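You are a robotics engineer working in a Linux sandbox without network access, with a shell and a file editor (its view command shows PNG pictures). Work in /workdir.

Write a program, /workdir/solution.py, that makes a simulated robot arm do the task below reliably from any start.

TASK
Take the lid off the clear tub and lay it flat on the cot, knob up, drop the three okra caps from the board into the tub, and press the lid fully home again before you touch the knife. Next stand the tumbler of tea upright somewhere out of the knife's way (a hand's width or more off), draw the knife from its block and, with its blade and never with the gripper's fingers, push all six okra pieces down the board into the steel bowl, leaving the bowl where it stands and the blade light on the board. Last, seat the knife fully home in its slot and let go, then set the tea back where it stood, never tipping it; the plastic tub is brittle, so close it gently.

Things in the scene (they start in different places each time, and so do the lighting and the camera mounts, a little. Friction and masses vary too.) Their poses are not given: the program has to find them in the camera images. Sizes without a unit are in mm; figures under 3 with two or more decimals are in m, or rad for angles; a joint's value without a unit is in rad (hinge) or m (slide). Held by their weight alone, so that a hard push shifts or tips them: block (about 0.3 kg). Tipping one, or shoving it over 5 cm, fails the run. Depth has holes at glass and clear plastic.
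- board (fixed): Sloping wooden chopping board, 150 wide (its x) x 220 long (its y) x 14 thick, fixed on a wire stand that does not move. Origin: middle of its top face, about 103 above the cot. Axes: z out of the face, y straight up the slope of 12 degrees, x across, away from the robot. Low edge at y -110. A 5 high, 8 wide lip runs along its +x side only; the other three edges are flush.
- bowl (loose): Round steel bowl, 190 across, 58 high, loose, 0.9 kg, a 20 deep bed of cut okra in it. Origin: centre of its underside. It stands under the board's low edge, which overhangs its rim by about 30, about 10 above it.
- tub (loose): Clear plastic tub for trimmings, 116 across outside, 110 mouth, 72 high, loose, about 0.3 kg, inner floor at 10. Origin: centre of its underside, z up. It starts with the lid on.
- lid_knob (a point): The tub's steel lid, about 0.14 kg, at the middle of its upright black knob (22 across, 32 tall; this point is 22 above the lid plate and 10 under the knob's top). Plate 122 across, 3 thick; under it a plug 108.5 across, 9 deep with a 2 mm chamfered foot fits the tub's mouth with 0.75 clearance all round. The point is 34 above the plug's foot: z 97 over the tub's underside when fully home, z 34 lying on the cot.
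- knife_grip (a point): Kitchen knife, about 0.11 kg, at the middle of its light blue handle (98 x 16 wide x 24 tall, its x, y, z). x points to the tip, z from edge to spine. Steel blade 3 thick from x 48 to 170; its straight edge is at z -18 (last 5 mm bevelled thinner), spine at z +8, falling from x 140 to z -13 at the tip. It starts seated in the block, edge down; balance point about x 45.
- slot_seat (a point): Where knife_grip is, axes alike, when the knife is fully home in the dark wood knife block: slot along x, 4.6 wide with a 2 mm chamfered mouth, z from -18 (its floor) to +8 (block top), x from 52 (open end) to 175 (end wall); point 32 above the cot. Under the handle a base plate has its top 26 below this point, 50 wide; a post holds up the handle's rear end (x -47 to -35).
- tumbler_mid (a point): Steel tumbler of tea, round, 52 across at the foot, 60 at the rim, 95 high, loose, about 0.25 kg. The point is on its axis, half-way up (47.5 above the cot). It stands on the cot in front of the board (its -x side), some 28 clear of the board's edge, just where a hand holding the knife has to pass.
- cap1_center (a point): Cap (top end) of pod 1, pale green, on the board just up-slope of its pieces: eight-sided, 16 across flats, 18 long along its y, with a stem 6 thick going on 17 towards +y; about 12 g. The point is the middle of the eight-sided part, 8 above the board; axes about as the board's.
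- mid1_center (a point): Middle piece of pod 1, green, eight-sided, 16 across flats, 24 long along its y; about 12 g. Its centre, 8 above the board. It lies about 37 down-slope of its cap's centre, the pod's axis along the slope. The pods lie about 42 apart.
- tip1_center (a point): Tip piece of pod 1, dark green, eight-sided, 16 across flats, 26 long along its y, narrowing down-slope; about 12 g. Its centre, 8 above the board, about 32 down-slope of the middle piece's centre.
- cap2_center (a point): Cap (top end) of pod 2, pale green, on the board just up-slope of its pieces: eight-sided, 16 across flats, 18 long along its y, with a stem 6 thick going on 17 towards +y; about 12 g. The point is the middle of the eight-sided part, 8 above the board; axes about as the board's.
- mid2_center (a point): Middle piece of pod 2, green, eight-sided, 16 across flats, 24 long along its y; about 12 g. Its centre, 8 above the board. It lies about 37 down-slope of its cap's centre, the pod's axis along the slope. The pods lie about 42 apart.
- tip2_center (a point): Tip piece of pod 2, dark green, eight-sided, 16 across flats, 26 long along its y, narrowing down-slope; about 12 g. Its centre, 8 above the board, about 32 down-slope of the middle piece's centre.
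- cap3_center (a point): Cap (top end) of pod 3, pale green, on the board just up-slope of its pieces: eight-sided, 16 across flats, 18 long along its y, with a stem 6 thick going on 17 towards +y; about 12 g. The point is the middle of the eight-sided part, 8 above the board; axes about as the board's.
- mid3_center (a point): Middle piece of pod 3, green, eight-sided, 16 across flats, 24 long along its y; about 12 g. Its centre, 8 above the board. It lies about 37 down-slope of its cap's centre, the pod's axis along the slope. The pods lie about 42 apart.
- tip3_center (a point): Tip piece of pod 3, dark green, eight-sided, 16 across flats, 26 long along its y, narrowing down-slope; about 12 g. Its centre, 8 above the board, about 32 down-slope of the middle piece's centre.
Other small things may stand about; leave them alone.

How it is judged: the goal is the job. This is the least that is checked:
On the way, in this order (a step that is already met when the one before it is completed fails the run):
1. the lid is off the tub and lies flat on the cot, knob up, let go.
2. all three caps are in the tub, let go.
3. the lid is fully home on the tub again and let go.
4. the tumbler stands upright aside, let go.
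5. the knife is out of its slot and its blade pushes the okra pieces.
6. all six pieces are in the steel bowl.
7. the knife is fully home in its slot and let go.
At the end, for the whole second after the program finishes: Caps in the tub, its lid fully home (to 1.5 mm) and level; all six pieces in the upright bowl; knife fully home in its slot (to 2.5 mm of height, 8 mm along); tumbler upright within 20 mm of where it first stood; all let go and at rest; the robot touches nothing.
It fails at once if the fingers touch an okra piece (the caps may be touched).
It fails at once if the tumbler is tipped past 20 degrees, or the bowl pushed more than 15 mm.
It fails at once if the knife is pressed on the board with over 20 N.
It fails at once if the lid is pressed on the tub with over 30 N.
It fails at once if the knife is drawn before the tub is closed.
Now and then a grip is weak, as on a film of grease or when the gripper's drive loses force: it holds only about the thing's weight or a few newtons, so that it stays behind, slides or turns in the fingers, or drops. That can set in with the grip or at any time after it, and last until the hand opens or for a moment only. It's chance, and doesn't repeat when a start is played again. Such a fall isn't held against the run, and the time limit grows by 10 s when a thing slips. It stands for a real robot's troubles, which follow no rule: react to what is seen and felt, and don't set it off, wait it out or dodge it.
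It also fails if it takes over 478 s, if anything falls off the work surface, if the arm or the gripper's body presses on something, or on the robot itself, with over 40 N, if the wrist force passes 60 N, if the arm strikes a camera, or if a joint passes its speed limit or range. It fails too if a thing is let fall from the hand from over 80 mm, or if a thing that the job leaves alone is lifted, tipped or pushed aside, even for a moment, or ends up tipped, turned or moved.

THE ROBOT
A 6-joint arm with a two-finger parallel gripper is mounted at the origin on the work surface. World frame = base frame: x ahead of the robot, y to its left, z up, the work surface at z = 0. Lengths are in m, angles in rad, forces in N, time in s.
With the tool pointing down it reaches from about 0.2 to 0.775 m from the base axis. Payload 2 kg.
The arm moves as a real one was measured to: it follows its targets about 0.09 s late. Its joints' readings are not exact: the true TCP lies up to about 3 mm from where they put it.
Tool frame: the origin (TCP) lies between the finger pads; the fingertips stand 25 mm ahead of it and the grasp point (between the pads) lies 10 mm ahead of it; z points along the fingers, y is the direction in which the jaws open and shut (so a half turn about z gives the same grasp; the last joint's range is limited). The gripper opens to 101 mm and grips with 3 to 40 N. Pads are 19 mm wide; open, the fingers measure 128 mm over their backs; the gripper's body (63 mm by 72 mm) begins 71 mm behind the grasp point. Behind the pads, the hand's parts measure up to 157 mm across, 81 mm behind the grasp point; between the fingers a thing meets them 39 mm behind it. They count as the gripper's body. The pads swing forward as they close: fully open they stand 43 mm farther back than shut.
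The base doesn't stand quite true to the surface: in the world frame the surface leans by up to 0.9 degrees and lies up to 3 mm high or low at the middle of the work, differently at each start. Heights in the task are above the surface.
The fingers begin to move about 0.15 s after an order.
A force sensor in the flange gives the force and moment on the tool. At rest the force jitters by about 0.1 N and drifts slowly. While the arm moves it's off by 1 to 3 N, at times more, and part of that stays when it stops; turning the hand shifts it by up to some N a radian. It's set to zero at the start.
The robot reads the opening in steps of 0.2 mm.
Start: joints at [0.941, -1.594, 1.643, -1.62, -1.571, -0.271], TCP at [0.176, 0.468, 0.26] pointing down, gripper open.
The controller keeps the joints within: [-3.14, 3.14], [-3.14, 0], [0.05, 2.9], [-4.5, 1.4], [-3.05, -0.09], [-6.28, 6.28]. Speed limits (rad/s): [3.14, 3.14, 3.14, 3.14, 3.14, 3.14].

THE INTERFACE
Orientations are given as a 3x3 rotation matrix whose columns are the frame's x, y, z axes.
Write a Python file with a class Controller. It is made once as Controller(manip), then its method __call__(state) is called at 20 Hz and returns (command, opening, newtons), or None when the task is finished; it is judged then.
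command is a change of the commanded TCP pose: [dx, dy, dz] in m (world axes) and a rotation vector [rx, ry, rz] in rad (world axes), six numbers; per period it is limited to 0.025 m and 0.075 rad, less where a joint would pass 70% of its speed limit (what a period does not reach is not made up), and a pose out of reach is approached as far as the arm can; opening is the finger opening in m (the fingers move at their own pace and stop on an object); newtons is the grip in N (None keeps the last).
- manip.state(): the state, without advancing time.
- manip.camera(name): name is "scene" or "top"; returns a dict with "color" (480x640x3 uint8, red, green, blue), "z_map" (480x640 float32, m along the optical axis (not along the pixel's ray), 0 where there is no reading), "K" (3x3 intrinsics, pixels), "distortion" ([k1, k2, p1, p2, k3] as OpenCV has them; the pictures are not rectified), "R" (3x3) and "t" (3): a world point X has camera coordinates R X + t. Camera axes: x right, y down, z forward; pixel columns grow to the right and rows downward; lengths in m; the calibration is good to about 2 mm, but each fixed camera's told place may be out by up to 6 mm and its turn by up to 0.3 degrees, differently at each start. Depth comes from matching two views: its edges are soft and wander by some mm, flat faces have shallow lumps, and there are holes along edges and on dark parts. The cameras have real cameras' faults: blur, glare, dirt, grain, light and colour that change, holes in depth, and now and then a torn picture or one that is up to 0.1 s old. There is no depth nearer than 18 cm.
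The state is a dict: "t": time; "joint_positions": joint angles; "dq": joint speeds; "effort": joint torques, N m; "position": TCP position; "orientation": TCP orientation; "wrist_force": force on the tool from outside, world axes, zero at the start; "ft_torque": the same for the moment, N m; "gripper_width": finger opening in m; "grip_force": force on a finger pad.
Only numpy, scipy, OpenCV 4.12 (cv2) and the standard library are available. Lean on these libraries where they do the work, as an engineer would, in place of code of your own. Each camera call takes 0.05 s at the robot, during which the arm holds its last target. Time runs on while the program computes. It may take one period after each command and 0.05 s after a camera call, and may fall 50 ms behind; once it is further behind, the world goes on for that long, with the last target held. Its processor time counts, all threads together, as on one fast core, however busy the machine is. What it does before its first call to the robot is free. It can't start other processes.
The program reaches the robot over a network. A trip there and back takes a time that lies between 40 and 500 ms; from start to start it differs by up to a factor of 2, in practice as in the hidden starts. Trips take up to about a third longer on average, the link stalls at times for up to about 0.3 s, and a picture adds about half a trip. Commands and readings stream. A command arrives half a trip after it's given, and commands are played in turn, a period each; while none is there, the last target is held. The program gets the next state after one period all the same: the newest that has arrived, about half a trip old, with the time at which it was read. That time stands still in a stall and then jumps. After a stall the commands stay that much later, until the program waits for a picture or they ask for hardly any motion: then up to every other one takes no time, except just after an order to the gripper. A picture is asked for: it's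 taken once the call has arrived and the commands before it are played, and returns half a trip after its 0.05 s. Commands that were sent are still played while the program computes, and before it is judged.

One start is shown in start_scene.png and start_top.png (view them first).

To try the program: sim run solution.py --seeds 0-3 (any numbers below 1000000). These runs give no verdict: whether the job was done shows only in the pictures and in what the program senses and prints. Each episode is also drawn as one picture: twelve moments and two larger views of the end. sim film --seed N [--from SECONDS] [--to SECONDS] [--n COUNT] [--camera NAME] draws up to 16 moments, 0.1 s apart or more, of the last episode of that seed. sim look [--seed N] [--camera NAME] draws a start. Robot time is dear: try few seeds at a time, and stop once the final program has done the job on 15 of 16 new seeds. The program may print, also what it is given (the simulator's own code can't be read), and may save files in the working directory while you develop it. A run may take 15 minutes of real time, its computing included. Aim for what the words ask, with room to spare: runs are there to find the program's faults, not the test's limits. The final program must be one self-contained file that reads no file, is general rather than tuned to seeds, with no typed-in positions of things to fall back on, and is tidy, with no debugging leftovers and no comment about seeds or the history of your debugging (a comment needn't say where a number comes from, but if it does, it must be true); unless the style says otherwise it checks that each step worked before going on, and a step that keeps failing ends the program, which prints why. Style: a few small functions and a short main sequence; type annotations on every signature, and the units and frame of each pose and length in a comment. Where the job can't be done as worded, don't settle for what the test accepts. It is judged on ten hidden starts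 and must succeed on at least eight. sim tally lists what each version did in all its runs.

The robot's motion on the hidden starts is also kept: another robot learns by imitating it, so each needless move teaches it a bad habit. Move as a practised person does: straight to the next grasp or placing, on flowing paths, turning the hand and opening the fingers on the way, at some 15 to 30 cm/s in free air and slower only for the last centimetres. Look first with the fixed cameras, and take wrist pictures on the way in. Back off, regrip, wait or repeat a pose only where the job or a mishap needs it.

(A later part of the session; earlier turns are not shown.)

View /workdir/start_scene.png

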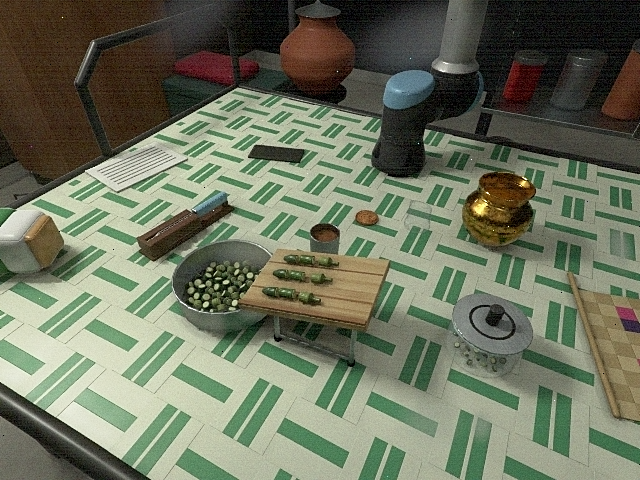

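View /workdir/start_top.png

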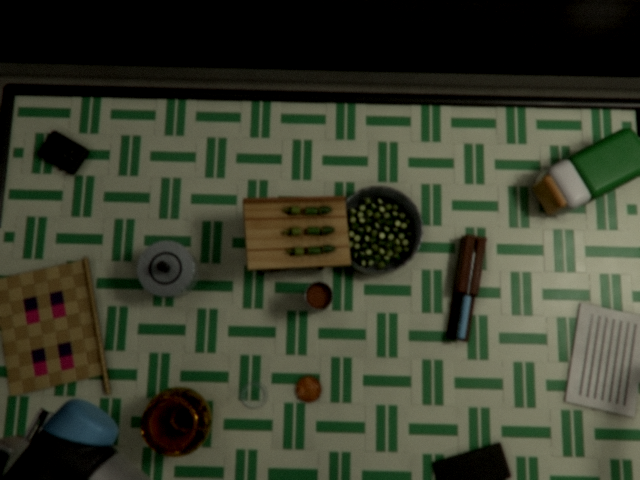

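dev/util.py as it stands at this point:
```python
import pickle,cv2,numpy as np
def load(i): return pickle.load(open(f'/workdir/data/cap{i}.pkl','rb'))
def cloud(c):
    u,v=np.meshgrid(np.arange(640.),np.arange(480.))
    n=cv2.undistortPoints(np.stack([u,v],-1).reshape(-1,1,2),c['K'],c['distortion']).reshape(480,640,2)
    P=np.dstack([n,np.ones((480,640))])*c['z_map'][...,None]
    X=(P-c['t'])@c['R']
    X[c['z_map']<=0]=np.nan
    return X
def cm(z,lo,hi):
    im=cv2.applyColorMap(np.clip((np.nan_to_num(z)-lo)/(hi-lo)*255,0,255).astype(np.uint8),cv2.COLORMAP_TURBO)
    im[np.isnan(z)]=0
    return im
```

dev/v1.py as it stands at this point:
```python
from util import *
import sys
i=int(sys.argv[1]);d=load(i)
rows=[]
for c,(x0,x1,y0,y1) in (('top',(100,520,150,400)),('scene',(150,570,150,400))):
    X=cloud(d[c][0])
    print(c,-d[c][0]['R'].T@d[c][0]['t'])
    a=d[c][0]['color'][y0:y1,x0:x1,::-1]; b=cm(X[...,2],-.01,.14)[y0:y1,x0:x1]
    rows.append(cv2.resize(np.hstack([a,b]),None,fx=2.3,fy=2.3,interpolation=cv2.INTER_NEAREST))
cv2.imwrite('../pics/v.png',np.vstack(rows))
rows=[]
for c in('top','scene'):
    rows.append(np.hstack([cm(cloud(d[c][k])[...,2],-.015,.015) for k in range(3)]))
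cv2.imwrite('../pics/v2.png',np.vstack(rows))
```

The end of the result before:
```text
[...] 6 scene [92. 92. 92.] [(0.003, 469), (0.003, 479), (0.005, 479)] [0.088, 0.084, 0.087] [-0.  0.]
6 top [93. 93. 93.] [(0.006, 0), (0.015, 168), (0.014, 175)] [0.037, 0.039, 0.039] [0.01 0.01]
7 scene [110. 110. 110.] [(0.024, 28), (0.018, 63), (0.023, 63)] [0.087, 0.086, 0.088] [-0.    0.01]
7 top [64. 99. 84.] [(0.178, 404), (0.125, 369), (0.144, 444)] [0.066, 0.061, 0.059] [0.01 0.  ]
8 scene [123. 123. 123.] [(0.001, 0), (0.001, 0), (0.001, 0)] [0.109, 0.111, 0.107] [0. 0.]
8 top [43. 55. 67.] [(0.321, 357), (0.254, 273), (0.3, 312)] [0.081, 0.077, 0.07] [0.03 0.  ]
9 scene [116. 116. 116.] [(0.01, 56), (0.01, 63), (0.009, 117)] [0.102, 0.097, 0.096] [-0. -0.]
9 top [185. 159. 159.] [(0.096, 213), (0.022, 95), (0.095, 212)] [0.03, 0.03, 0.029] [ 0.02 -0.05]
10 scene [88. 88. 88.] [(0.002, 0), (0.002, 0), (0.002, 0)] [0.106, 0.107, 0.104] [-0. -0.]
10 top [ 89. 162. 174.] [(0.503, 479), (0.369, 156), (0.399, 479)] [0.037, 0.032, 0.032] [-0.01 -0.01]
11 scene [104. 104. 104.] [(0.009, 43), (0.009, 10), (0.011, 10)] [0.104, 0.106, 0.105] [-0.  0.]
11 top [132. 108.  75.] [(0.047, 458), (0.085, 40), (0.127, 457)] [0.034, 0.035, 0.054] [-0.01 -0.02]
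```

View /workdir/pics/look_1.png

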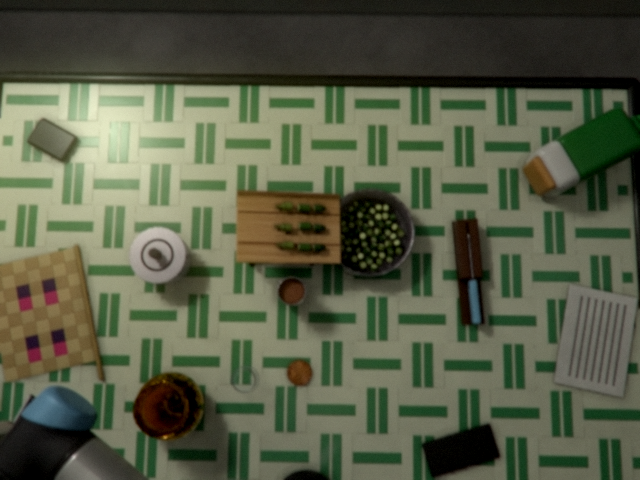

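```bash
cd /workdir/dev; cat > per.py <<'E'
from __future__ import annotations
import cv2
import numpy as np
from functools import cached_property, lru_cache
from scipy import ndimage, optimize
from scipy.spatial.transform import Rotation
Array=np.ndarray
class Failure(Exception): pass
MIDDLE=np.array([.5,0,0])
SLOPE=np.radians(12)

def pose(xyz=(0,0,0), yaw=0., pitch=0., roll=0.):
    out=np.eye(4)
    out[:3,:3]=Rotation.from_euler("ZYX",[yaw,pitch,roll]).as_matrix()
    out[:3,3]=xyz
    return out
def apply(frame,points): return np.asarray(points)@frame[:3,:3].T+frame[:3,3]
def inv(f): return np.linalg.inv(f)
def yaw_of(f): return float(np.arctan2(f[1,0],f[0,0]))
def box(x,y,z): return np.array([(a,b,c) for a in x for b in y for c in z],float)
def ring(r,z):
    a=np.linspace(0,2*np.pi,40,endpoint=False)
    return np.c_[r*np.cos(a),r*np.sin(a),np.full(40,z)]
def grid(x,y,z,step):
    a,b=np.meshgrid(np.arange(*x,step),np.arange(*y,step),indexing='ij')
    return np.dstack([a,b,np.full_like(a,z)])

@lru_cache
def pixel_rays(k,dist):
    u,v=np.meshgrid(np.arange(640.),np.arange(480.))
    n=cv2.undistortPoints(np.dstack([u,v]).reshape(-1,1,2),np.reshape(k,(3,3)),np.array(dist))
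    return np.dstack([n.reshape(480,640,2),np.ones((480,640))]).astype(np.float32)

class View:
    def __init__(self,shot,mount):
        self.shot=shot
        told=np.eye(4);told[:3,:3],told[:3,3]=shot['R'],shot['t']
        self.to_camera=told@mount
        self.eye=inv(self.to_camera)[:3,3]
    @cached_property
    def xyz(self):
        s=self.shot
        depth=np.where(s['z_map']>0,s['z_map'],np.nan)
        return cv2.transform(pixel_rays(tuple(s['K'].ravel()),tuple(s['distortion']))*depth[...,None],inv(self.to_camera)[:3])
    @cached_property
    def tone(self):
        r,g,b=cv2.split(np.log(cv2.GaussianBlur(self.shot['color'].astype(np.float32),(0,0),.7)+12))
        return cv2.merge([(r+g+b)/3,r-g,b-r])
    def project(self,points):
        c=apply(self.to_camera,points);n=c[...,:2]/c[...,2:]
        K=self.shot['K'];k1=self.shot['distortion'][0]
        n=n*(1+k1*(n**2).sum(-1,keepdims=True))
        return n*[K[0,0],K[1,1]]+K[:2,2]
    def sample(self,image,points):
        return cv2.remap(image,self.project(points).astype(np.float32),None,cv2.INTER_LINEAR,borderMode=cv2.BORDER_REPLICATE)

def fit_plane(P,tols=(.012,.007,.005)):
    A=np.c_[P[:,:2],np.ones(len(P))];k=np.ones(len(P),bool)
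    for t in (*tols,0):
        c=np.linalg.lstsq(A[k],P[k,2],rcond=None)[0];k=abs(A@c-P[:,2])<t
    return c
def level(shot):
    P=View(shot,np.eye(4)).xyz[::4,::4].reshape(-1,3)-MIDDLE
    a,b,c=fit_plane(P[np.all(abs(P)<(.3,.5,.03),axis=1)])
    return pose(MIDDLE+(0,0,c),0,-a,b)@pose(-MIDDLE)
def register(top,scene):
    step=.003;G=grid((.2,.8),(-.48,.48),0,step)
    ims=[];mask=np.ones(G.shape[:2],bool)
    for v in(scene,top):
        t=v.sample(v.tone,G)[...,0]
        ims.append(t-cv2.GaussianBlur(t,(0,0),8))
        mask&=abs(v.sample(v.xyz,G)[...,2])<.012
    mask=ndimage.binary_erosion(ndimage.binary_closing(mask,iterations=2),iterations=4)
    ims=[cv2.GaussianBlur(i*mask,(0,0),1) for i in ims]
    shift=cv2.phaseCorrelate(*ims)[0]
    m=cv2.matchTemplate(ims[1],ims[0][10:-10,10:-10],cv2.TM_CCORR)
    sx,sy=np.array(cv2.minMaxLoc(m)[3])-10
    cc,W=cv2.findTransformECC(ims[0],ims[1],np.float32([[1,0,sx],[0,1,sy]]),cv2.MOTION_AFFINE,(3,20,1e-4),None,1)
    M=np.eye(4);M[:2,:2]=W[::-1,1::-1];M[:2,3]=W[::-1,2]*step
    o=pose(G[0,0])
    return o@M@inv(o),cc

def find_blob(view,band,size):
    z=view.xyz[...,2]
    mask=cv2.medianBlur(((z>band[0])&(z<band[1])).astype(np.uint8),5)
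    mask=cv2.morphologyEx(mask,cv2.MORPH_OPEN,np.ones((4,4),np.uint8)) if 0 else mask
    n,labels=cv2.connectedComponents(mask)
    best=(.03,None,None)
    for k,sl in enumerate(ndimage.find_objects(labels),1):
        P=view.xyz[sl][(labels[sl]==k)&(z[sl]>band[0])&(z[sl]<band[1])]
        if len(P)<100: continue
        (x,y),(a,b),ang=cv2.minAreaRect(P[:,:2].copy())
        if a<b: a,b,ang=b,a,ang+90
        h=np.median(P[:,2])
        miss=np.linalg.norm(np.subtract((a,b,h),size))
        if miss<best[0]: best=(miss,pose((x,y,0),np.radians(ang)),P,(a,b,h))
    return best

def outline(view,verts,n=120):
    px=view.project(verts).astype(np.float32)
    hull=cv2.convexHull(px)[:,0];hull=np.vstack([hull,hull[:1]])
    seg=np.diff(hull,axis=0);L=np.linalg.norm(seg,axis=1);s=np.r_[0,np.cumsum(L)]
    at=(np.arange(n)+.5)/n*s[-1];i=np.searchsorted(s,at)-1
    d=seg[i]/L[i,None]
    return hull[i]+d*(at-s[i])[:,None],d[:,::-1]*(1,-1)
def contrast(view,verts,weights):
    p,nrm=outline(view,verts)
    a,b=cv2.remap(view.tone,np.float32([p-nrm,p+nrm]),None,cv2.INTER_LINEAR)
    return np.tanh(np.linalg.norm((a-b)*weights,axis=1)).mean()
def snap(views,guess,parts,free,weights=(1,2,2)):
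    """free: indices into x,y,z,yaw,pitch"""
    def moved(u):
        d=np.zeros(5);d[list(free)]=u
        return pose(d[:3]*1e-3)@guess@pose((0,0,0),d[3]*.01,d[4]*.01)
    def cost(u):
        f=moved(u)
        return -np.mean([contrast(v,apply(f,p),weights) for v in views for p in parts])
    n=len(free)
    r=optimize.minimize(cost,np.zeros(n),method='Nelder-Mead',options=dict(initial_simplex=np.vstack([np.zeros(n),3*np.eye(n)])-.75,xatol=.1,fatol=1e-3))
    return moved(r.x),-r.fun,r.nfev
E
cat > t1.py <<'E'
from per import *
from util import load
import time
np.set_printoptions(precision=1,suppress=True,linewidth=200)
tiles=[]
for i in range(12):
    d=load(i);t0=time.process_time()
    ms=level(d['scene'][0]);mt=level(d['top'][0])
    sc=View(d['scene'][0],ms);M,cc=register(View(d['top'][0],mt),sc)
    tp=View(d['top'][0],mt@M)
    print(i,round(cc,2),(apply(M,MIDDLE)-MIDDLE)*1e3,(M[:2,:2]-np.eye(2)).ravel()*1e3,time.process_time()-t0)
    B={}
    for n,band,size in(('board',(.066,.16),(.215,.15,.105)),('lid',(.06,.12),(.122,.122,.075)),('tum',(.06,.12),(.06,.06,.085)),('knife',(.024,.056),(.23,.05,.039))):
        r=find_blob(tp,band,size);B[n]=r[1]
        print('   ',n,r[1][:2,3]*1e3,round(np.degrees(yaw_of(r[1])),1),np.array(r[3])*1e3)
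    if i in(2,3,6,8):
        k=B['knife'];l=B['lid'];t=B['tum']
        row=[]
        for v in(tp,sc):
            row.append(v.sample(v.shot['color'],apply(k,grid((-.14,.14),(-.05,.05),.040,.0005))))
            row.append(np.vstack([v.sample(v.shot['color'],apply(l,grid((-.07,.07),(-.07,.07),.075,.0005))),v.sample(v.shot['color'],apply(t,grid((-.07,.07),(-.07,.07),.095,.0005)))]))
        tiles.append(np.hstack([r[:560] for r in row]))
cv2.imwrite('../pics/v.png',np.vstack([np.hstack(tiles[:2]),np.hstack(tiles[2:])])[...,::-1])
E
python3 t1.py
```

View /workdir/pics/v.png

```text
0 0.97 [0.2 1.4 0. ] [ 1.4  2.4 -2.2  0.9] 0.42071699099999993
    board [618.2  50.8] 79.8 [226.4 158.9 105.4]
    lid [502.6 343.4] 26.9 [123.  119.2  76. ]
    tum [476.4  37.8] 45.2 [59.6 50.  75.8]
    knife [ 475.2 -323.9] 175.7 [233.   51.1  37.2]
1 0.91 [-0.7  0.9  0. ] [-0.3  3.2 -3.3 -0.7] 0.1849973359999999
    board [633.5  66.7] 82.4 [224.7 163.2 103.4]
    lid [521.8 327.3] 48.4 [121.4 107.2  73.4]
    tum [489.9  54.5] 178.5 [58.1 51.8 77.6]
    knife [ 481.2 -312.2] 172.6 [232.9  53.2  36.9]
2 0.95 [-1.2 -3.9  0. ] [-4.1  1.5 -1.7 -4. ] 0.16424790700000003
    board [589.5  47.8] 90.6 [220.3 159.  105.2]
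    lid [523.8 328. ] 34.3 [122.4 113.2  75.3]
    tum [454.3  37.2] 53.4 [59.8 51.7 76.8]
    knife [ 509.9 -353.9] 4.3 [219.2  54.7  37. ]
3 0.92 [-7.6  6.   0. ] [ 6.1  0.2 -0.6  2.9] 0.23237818700000012
    board [616.4  93.3] 97.1 [228.3 160.9 105.8]
    lid [ 544.4 -350.7] 122.3 [121.4 114.3  74.7]
    tum [482.2  63.4] 165.2 [55.7 50.1 76.5]
    knife [480.9 329.4] 176.5 [224.4  53.5  38.6]
4 0.96 [ 3.4 -2.6  0. ] [ 9.   1.  -0.8  9.3] 0.14673950999999974
    board [597.8  53.4] 81.0 [219.8 156.9 105.9]
    lid [ 544.2 -314.4] 138.8 [118.7 110.1  73.9]
    tum [456.5  32.2] 47.9 [56.6 52.6 79.1]
    knife [457.1 330.7] 0.3 [229.3  52.4  37.3]
5 0.96 [-2.3  2.2  0. ] [ 1.   7.  -7.2 -1.3] 0.18347434399999996
    board [629.   84.2] 85.6 [227.2 161.2 106.1]
    lid [ 558.2 -345.2] 123.5 [122.1 112.   75.6]
    tum [488.6  50.1] 0.9 [59.6 52.1 77.7]
    knife [461.8 320.7] 6.3 [233.8  50.2  36.1]
6 0.97 [ 1.4 -3.4  0. ] [-0.6 -4.9  6.3 -0.3] 0.20090443099999966
    board [616.4  89.7] 82.6 [220.4 160.2 105.1]
    lid [ 537.7 -316.5] 135.7 [120.1 116.5  75.3]
    tum [475.5  78. ] 179.6 [55.2 51.3 74.9]
    knife [457.3 318.3] 3.5 [231.6  51.3  36.9]
7 0.94 [-3.2  0.8  0. ] [ 0.5  0.7 -1.5 -2. ] 0.18638965400000007
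    board [616.7  53.3] 87.5 [223.7 162.7 104.4]
    lid [ 553.5 -362. ] 135.8 [126.2 114.5  74.6]
    tum [478.7  44.6] 134.7 [48.6 47.5 75.5]
    knife [495.5 303.2] 7.3 [235.8  53.6  38.2]
8 0.93 [-6.4 -1.4  0. ] [ 3.   2.2 -0.9  0.2] 0.17125087800000038
    board [604.4  91.4] 93.5 [219.1 161.  106.6]
    lid [515.4 315.3] 39.8 [117.6 116.8  74.4]
    tum [472.2  55.1] 59.6 [60.1 54.6 78.3]
    knife [ 486.7 -353.9] 1.3 [230.9  51.7  36.4]
9 0.91 [6.3 1.6 0. ] [ 0.1  1.3 -2.1  2.3] 0.18680070699999973
    board [629.5  52.8] 93.6 [223.  161.2 104.5]
    lid [501.3 314.6] 26.8 [122.7 112.2  74.5]
    tum [490.6  25.6] 0.7 [56.9 55.5 77.4]
    knife [ 499.9 -339.3] 174.9 [233.6  52.5  37.6]
10 0.93 [-6.2  4.7  0. ] [ 4.5  3.4 -3.6  2.5] 0.16795034600000047
    board [590.9  58.4] 81.2 [223.4 159.2 104.6]
    lid [ 550.  -338.1] 73.6 [119.9 118.3  75.7]
    tum [450.8  63.8] 45.3 [56.1 52.5 77. ]
    knife [472.1 327.1] 8.4 [234.8  44.3  36.8]
11 0.96 [-3.8 -0.9  0. ] [ 2.7 -1.5  2.1  1.3] 0.14159200900000002
    board [640.2  50.3] 84.7 [223.2 168.5 105.1]
    lid [ 555.7 -349.1] 146.7 [118.5 113.2  74. ]
    tum [499.9  54.9] 50.1 [56.9 56.4 77.9]
    knife [469.  346.7] 170.3 [231.5  49.9  37.2]
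```

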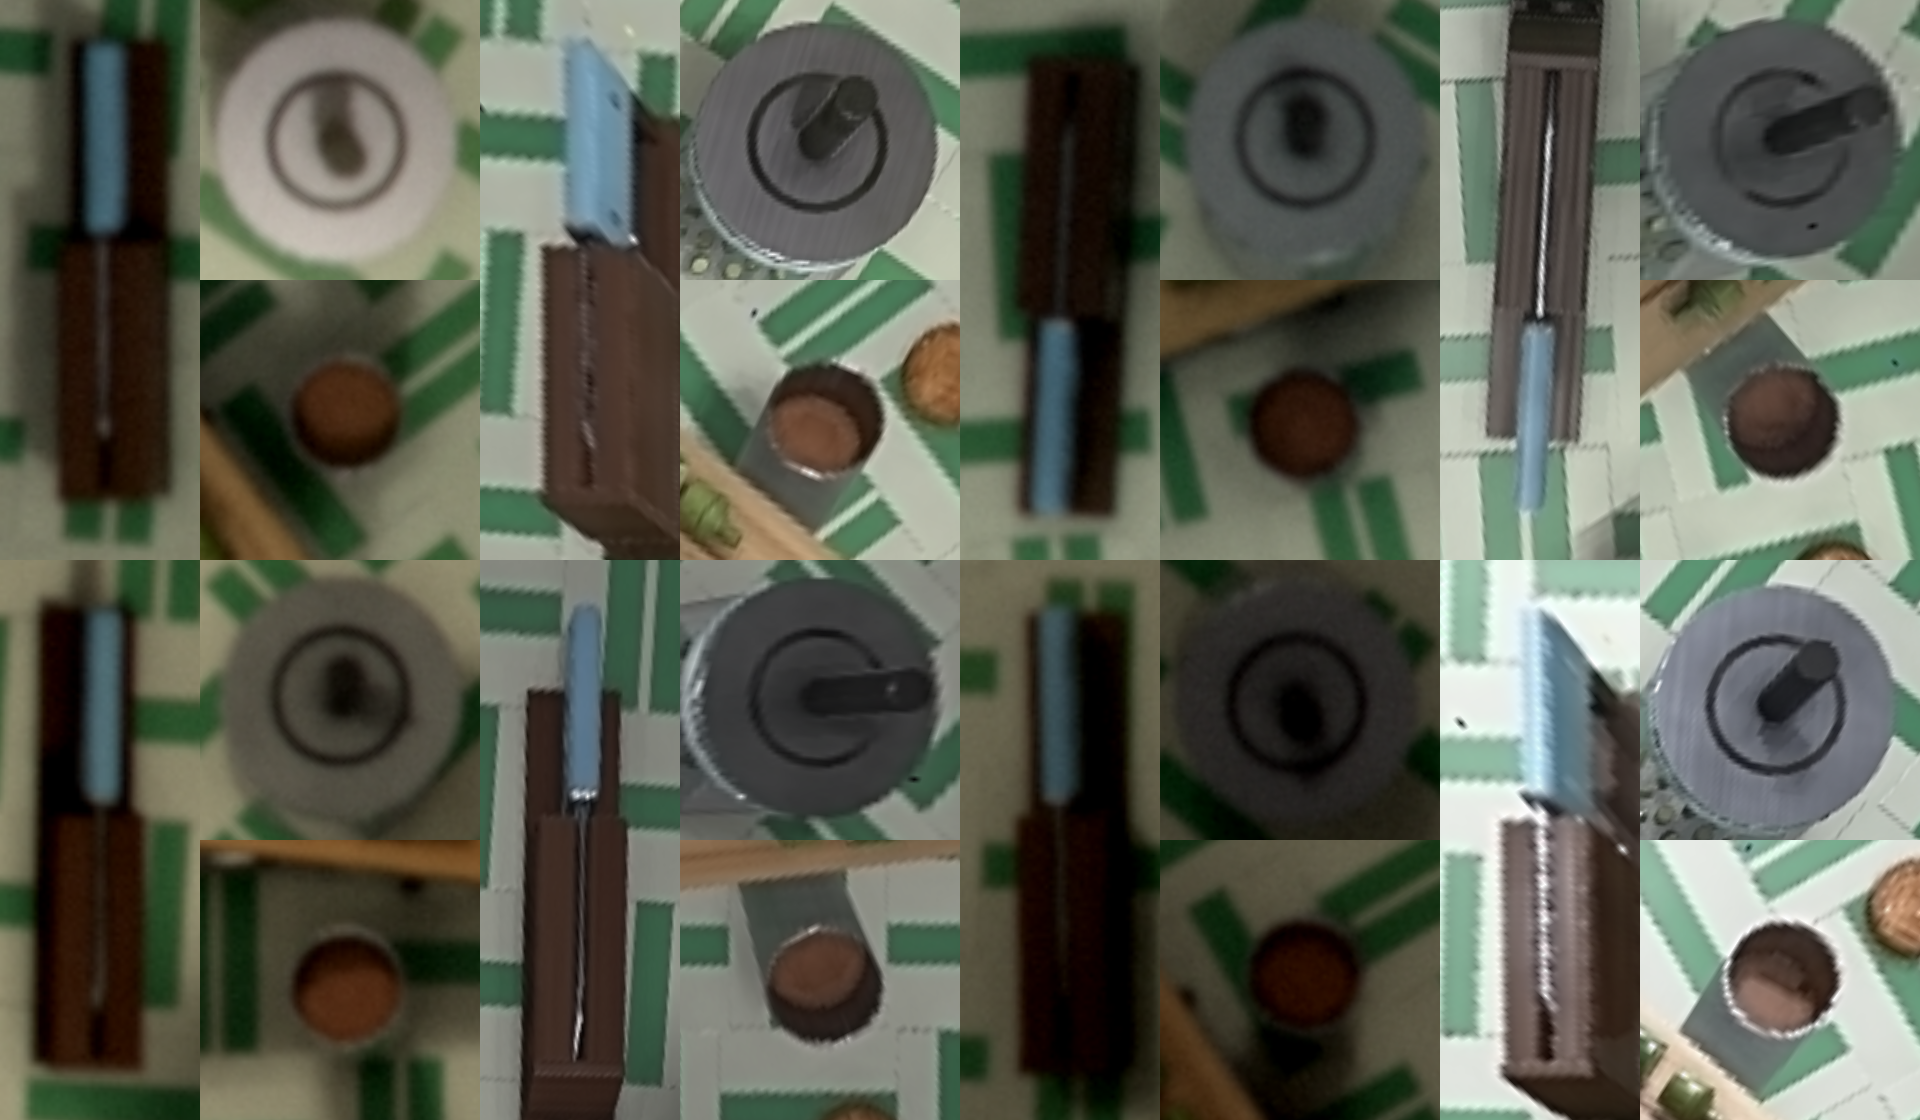

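```bash
cd /workdir/dev; cat > t2.py <<'E'
from per import *
from util import load
import time
np.set_printoptions(precision=1,suppress=True,linewidth=200)
BOARD=[box((-.075,.075),(-.11,.11),(-.014,0))]
LID=[ring(.031,-.022),ring(.035,-.022)]
TUM=[ring(.028,.095)]
HANDLE=box((-.049,.049),(-.008,.008),(-.012,.012))
BLOCK=np.vstack([box((.052,.181),(-.021,.021),(.008,)),box((.052,.181),(-.025,.025),(-.032,-.026))])
tiles=[]
def draw(v,f,parts,h=60,s=3):
    c=v.project(apply(f,np.vstack(parts).mean(0)));u,w=c.astype(int)
    im=cv2.resize(np.pad(v.shot['color'],((h,h),(h,h),(0,0)))[w:w+2*h,u:u+2*h],None,fx=s,fy=s,interpolation=cv2.INTER_CUBIC)
    for p in parts:
        for q in outline(v,apply(f,p),50)[0]: cv2.circle(im,tuple(((q-[u-h,w-h]+.5)*s-.5).round().astype(int).tolist()),1,(255,0,0),-1)
    return cv2.resize(im,(400,400))
if __name__=='__main__':
  for i in range(12):
    d=load(i);t0=time.process_time()
    ms=level(d['scene'][0]);mt=level(d['top'][0])
    sc=View(d['scene'][0],ms);M,cc=register(View(d['top'][0],mt),sc)
    tp=View(d['top'][0],mt@M)
    b=find_blob(tp,(.066,.16),(.22,.16,.105));a,c,_=fit_plane(b[2]);y=yaw_of(b[1]);y=y if np.cos(y)*a+np.sin(y)*c>0 else y+np.pi
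    board=pose((*b[1][:2,3],.103),y-np.pi/2,0,SLOPE)
    lid=pose((*find_blob(tp,(.06,.12),(.122,.115,.075))[1][:2,3],.097))
    tum=pose((*find_blob(tp,(.06,.12),(.057,.052,.077))[1][:2,3],0))
    k=find_blob(tp,(.024,.056),(.23,.05,.039))[1];y=yaw_of(k);y=y if np.cos(y)>0 else y+np.pi
    knife=pose((*k[:2,3],.032),y)@pose((-.066,0,0))
    out=[];row=[]
    for n,g,parts,free in(('board',board,BOARD,(0,1,3)),('lid',lid,LID,(0,1)),('tum',tum,TUM,(0,1)),('knife',knife,[HANDLE,BLOCK],(0,1,3))):
        r=[snap(v,g,parts,free) for v in([sc],[tp])]
        j=snap([sc,tp],g,parts,free+(2,))
        f=lambda a,b:np.r_[(a-b)[:2,3]*1e3,np.degrees(yaw_of(a)-yaw_of(b))]
        print(i,n,'coarse',f(g,r[0][0]),'top-scene',f(r[1][0],r[0][0]),'z',round(j[0][2,3]*1e3,1),round(r[0][1],2),round(r[1][1],2),j[2])
        if n in('board','knife'): row+=[draw(sc,r[0][0],parts,85 if n=='board' else 70,4)]
    Q=apply(inv(board),sc.xyz.reshape(-1,3));Q=Q[np.all(abs(Q-(0,.06,0))<(.055,.035,.012),1)];print(i,'boardz',np.median(Q[:,2])*1e3+103)
    tiles.append(np.hstack(row))
    print(time.process_time()-t0)
  cv2.imwrite('../pics/v.png',np.vstack([np.hstack(tiles[i:i+2]) for i in(0,2,6,8)])[...,::-1])
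E
python3 t2.py | sort -k2,2 -s
```

View /workdir/pics/v.png

```text
0.9101626700000003
1.311552336
1.518069998
1.5570910729999996
1.4037713239999992
1.4813272699999995
1.4726128010000004
1.3422339700000006
1.0949685440000003
1.3995890390000003
1.4755736630000023
1.5680216770000008
0 board coarse [ 6.2  6.1 -1.3] top-scene [ 0.4 -0.7  0.1] z 102.8 0.44 0.52 101
1 board coarse [9.7 6.4 0.2] top-scene [ 1.2 -0.1  0.2] z 103.4 0.45 0.5 120
2 board coarse [ 5.4  3.2 -1.2] top-scene [-2.1 -1.5 -0.5] z 100.6 0.49 0.65 80
3 board coarse [ 5.6  6.  -1.2] top-scene [-1.3 -0.4 -0.5] z 101.4 0.4 0.59 96
4 board coarse [ 5.3  1.1 -2.2] top-scene [-1.8 -2.8 -0.8] z 101.0 0.44 0.71 88
5 board coarse [ 6.4  7.6 -0.9] top-scene [-0.5 -1.3  0.1] z 101.8 0.44 0.49 130
6 board coarse [ 7.1  5.  -2.5] top-scene [-2.5 -1.  -0.5] z 100.4 0.44 0.66 126
7 board coarse [ 6.6  4.7 -1.2] top-scene [-0.5 -1.9 -1. ] z 102.4 0.4 0.6 97
8 board coarse [ 2.4  5.1 -1.5] top-scene [-0.5 -0.7  0.6] z 102.2 0.46 0.62 79
9 board coarse [ 9.   3.  -1.7] top-scene [ 2.2 -2.1 -0.3] z 103.6 0.5 0.52 96
10 board coarse [ 4.3  4.  -1.1] top-scene [-1.3  1.6 -0.7] z 101.8 0.5 0.51 79
11 board coarse [11.7  3.6  0.9] top-scene [-0.8 -1.1  0.2] z 102.0 0.45 0.57 104
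0 boardz 104.09145479539758
1 boardz 103.52994879502829
2 boardz 102.7739182399766
3 boardz 103.3023413473838
4 boardz 102.13416060495909
5 boardz 104.83223349431435
6 boardz 103.15131838949577
7 boardz 103.27465582570223
8 boardz 103.92370900143617
9 boardz 103.24597111884931
10 boardz 102.86682751495687
11 boardz 103.72210540818192
0 knife coarse [-0.1 -0.7 -0.2] top-scene [-1.9  0.9 -1.1] z 30.5 0.59 0.8 91
1 knife coarse [ 0.2  2.  -0.5] top-scene [-1.7  0.4 -0.6] z 30.0 0.49 0.76 84
2 knife coarse [ 3.8 -2.5  0.3] top-scene [-0.5 -2.6  0.3] z 29.2 0.54 0.82 87
3 knife coarse [-2.  -3.1  3.3] top-scene [-3.5  1.1  0.1] z 32.7 0.36 0.75 91
4 knife coarse [ 0.9 -3.6  2.8] top-scene [-3.2  1.1 -0.2] z 36.3 0.53 0.67 91
5 knife coarse [-1.  -2.7  2.1] top-scene [-4.3  0.8 -0. ] z 28.0 0.57 0.56 105
6 knife coarse [-4.5 -3.1  1. ] top-scene [-4.7 -0.7  0.2] z 27.4 0.56 0.82 100
7 knife coarse [ 0.8  2.7 -1. ] top-scene [-3.6 -0.1 -0. ] z 32.0 0.41 0.83 81
8 knife coarse [-4.7  0.7 -1.3] top-scene [-2.5 -1.6 -0.1] z 29.5 0.47 0.73 67
9 knife coarse [ 3.3  0.6 -0.3] top-scene [-0.6 -0.9 -0.3] z 29.9 0.57 0.67 75
10 knife coarse [0.9 1.3 0.8] top-scene [-1.4  0.7  0.2] z 31.1 0.47 0.57 86
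11 knife coarse [ 0.2  3.8 -1.2] top-scene [-5.   0.1  0. ] z 28.0 0.45 0.68 117
0 lid coarse [1.6 0.9 0. ] top-scene [-0.2  0.2  0. ] z 96.8 0.58 0.29 40
1 lid coarse [0.5 0.  0. ] top-scene [ 0.3 -0.   0. ] z 97.2 0.57 0.32 42
2 lid coarse [-1.6  0.8  0. ] top-scene [-0.6 -0.7  0. ] z 96.3 0.42 0.28 50
3 lid coarse [0.2 1.3 0. ] top-scene [-1.3 -0.8  0. ] z 95.8 0.18 0.28 51
4 lid coarse [-0.5 -0.1  0. ] top-scene [ 0.3 -1.5  0. ] z 96.5 0.17 0.38 52
5 lid coarse [0.3 0.7 0. ] top-scene [-0.9 -0.9  0. ] z 96.1 0.29 0.24 58
6 lid coarse [-1.2  0.5  0. ] top-scene [ 0.2 -1.2  0. ] z 96.6 0.23 0.37 44
7 lid coarse [-1.9 -2.8  0. ] top-scene [-0.6 -0.5  0. ] z 96.2 0.25 0.35 60
8 lid coarse [-3.3  0.3  0. ] top-scene [-1.  -0.1  0. ] z 95.9 0.46 0.47 51
9 lid coarse [0.  2.7 0. ] top-scene [ 1.2 -0.1  0. ] z 97.9 0.52 0.25 44
10 lid coarse [-2.7 -2.6  0. ] top-scene [-0.4 -0.6  0. ] z 96.2 0.38 0.24 88
11 lid coarse [-1.7  0.6  0. ] top-scene [-0.7 -0.5  0. ] z 96.6 0.14 0.27 45
0 tum coarse [-0.2 -0.1  0. ] top-scene [ 0.  -1.6  0. ] z -0.8 0.71 0.62 41
1 tum coarse [-0.5  1.   0. ] top-scene [-2.9 -1.8  0. ] z -2.6 0.65 0.81 50
2 tum coarse [ 3.2 -0.3  0. ] top-scene [-1.6 -1.   0. ] z -1.7 0.7 0.74 73
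3 tum coarse [1.1 1.1 0. ] top-scene [-1.2  0.   0. ] z -1.2 0.69 0.75 52
4 tum coarse [2.9 0.8 0. ] top-scene [-0.2 -0.8  0. ] z -1.1 0.72 0.8 48
5 tum coarse [1.2 0.5 0. ] top-scene [-0.4 -1.3  0. ] z -1.1 0.69 0.62 46
6 tum coarse [3.7 2.4 0. ] top-scene [-1.3 -0.8  0. ] z -1.4 0.68 0.71 61
7 tum coarse [2.6 4.1 0. ] top-scene [-1.2 -0.4  0. ] z -1.4 0.64 0.83 74
8 tum coarse [2.5 0.9 0. ] top-scene [-0.  -0.4  0. ] z -0.5 0.67 0.83 62
9 tum coarse [0.5 1.7 0. ] top-scene [ 0.3 -0.9  0. ] z -0.4 0.72 0.58 48
10 tum coarse [-2.9 -3.   0. ] top-scene [-1.6  0.1  0. ] z -2.6 0.73 0.57 54
11 tum coarse [ 2.8 -2.3  0. ] top-scene [-0.5 -1.   0. ] z -0.8 0.74 0.76 47
```

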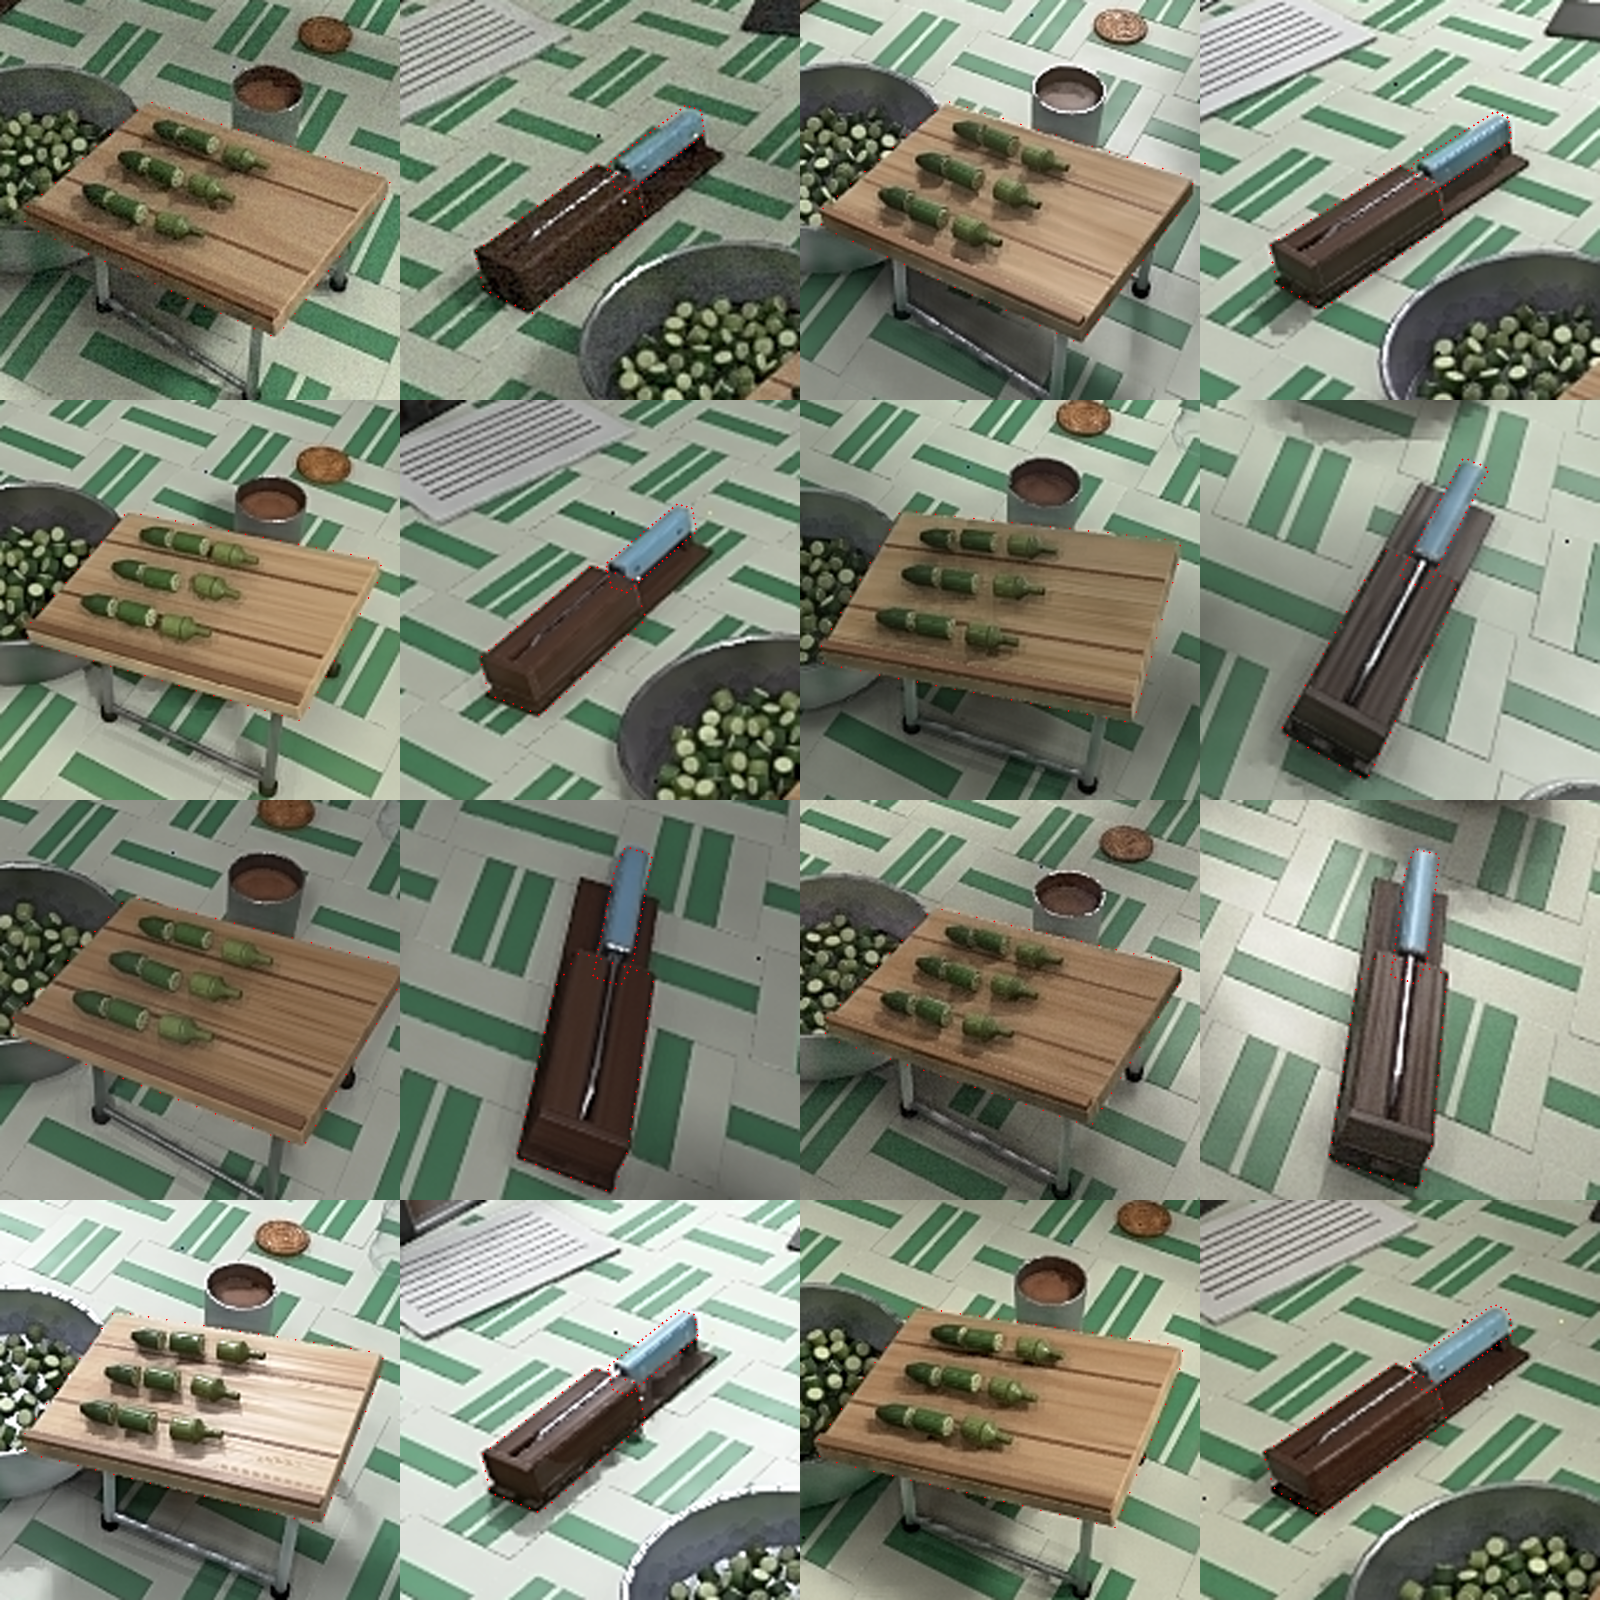

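```bash
cd /workdir/dev; cat > t3.py <<'E'
from per import *
import pickle
np.set_printoptions(precision=1,suppress=True,linewidth=200)
d=pickle.load(open('../data/exp0.pkl','rb'))
def rbox(P,hx,hy,r):
    q=np.abs(P[:,:2])-np.c_[hx-r+0*P[:,0],hy-r+0*P[:,0]]
    return np.linalg.norm(np.maximum(q,0),axis=1)+np.minimum(q.max(1),0)-r
S=[]
for s in d['shots'][1:]:
    v=View(s['scene'],np.eye(4));H=np.eye(4);H[:3,:3]=s['state']['orientation'];H[:3,3]=s['state']['position']
    P=apply(inv(H),v.xyz.reshape(-1,3))
    g=cv2.morphologyEx(s['scene']['z_map'],cv2.MORPH_GRADIENT,np.ones((3,3))).ravel()
    ok=(abs(P[:,0])<.055)&(abs(P[:,1])<.055)&(g<.02)
    S.append((v,H,P[ok&(P[:,2]>-.168)&(P[:,2]<-.120)],P[ok&(P[:,2]>-.25)&(P[:,2]<-.226)]))
def res(u,sep=False):
    out=[]
    for i,(v,H,A,B) in enumerate(S):
        o=np.r_[u[4+2*i:6+2*i],0]@H[:3,:3]
        out+=[rbox(A*1e3-o,u[0],u[1],u[2]),np.linalg.norm((B*1e3-o)[:,:2],axis=1)-u[3]]
    return out if sep else np.concatenate(out)
r=optimize.least_squares(res,np.r_[17,36,5,38,np.zeros(2*len(S))],loss='cauchy',f_scale=1)
print(r.x[:4]);print(r.x[4:].reshape(-1,2));print(np.array([np.median(abs(x)) for x in res(r.x,True)]),[len(x) for x in res(r.x,True)])
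# brightness profile along tool z
tiles=[]
for i,(v,H,A,B) in enumerate(S):
    H2=pose(np.r_[r.x[4+2*i:6+2*i],0]*1e-3)@H
    e=apply(inv(H2),v.eye)
    zs=np.arange(-.26,.04,.0005);ss=np.arange(-.05,.05,.0005)
    a=np.stack(np.broadcast_arrays(np.sign(e[0])*r.x[0]*1e-3,ss[None],zs[:,None]),-1)
    b=np.stack(np.broadcast_arrays(ss[None],np.sign(e[1])*r.x[1]*1e-3,zs[:,None]),-1)
    im=np.hstack([v.sample(v.shot['color'],apply(H2,x)) for x in(a,b)])
    im=np.clip(im*1.6,0,255).astype(np.uint8);im[20::100,::3]=(255,0,0);im[::3,100::200]=(255,0,0)
    tiles.append(im)
cv2.imwrite('../pics/v.png',np.vstack([np.hstack([tiles[i] for i in k]) for k in((0,1,2,3),(5,6,7,8))])[...,::-1])
E
python3 t3.py
```

View /workdir/pics/v.png

```text
[17.8 34.6  6.6 36.7]
[[-1.2  1.6]
 [-0.5  1.1]
 [-0.8  2.7]
 [-0.7  3. ]
 [-0.9  3.4]
 [-0.9  3.3]
 [-1.6  3.7]
 [ 0.8  6. ]
 [ 2.6  6. ]]
[0.9 0.9 0.8 0.7 0.6 0.7 0.6 0.6 0.6 0.7 0.5 0.6 0.7 0.6 0.9 1.  1.1 0.8] [2094, 1589, 1089, 1604, 1226, 1317, 1215, 1307, 1233, 1269, 1204, 1334, 1624, 1281, 794, 561, 397, 605]
```

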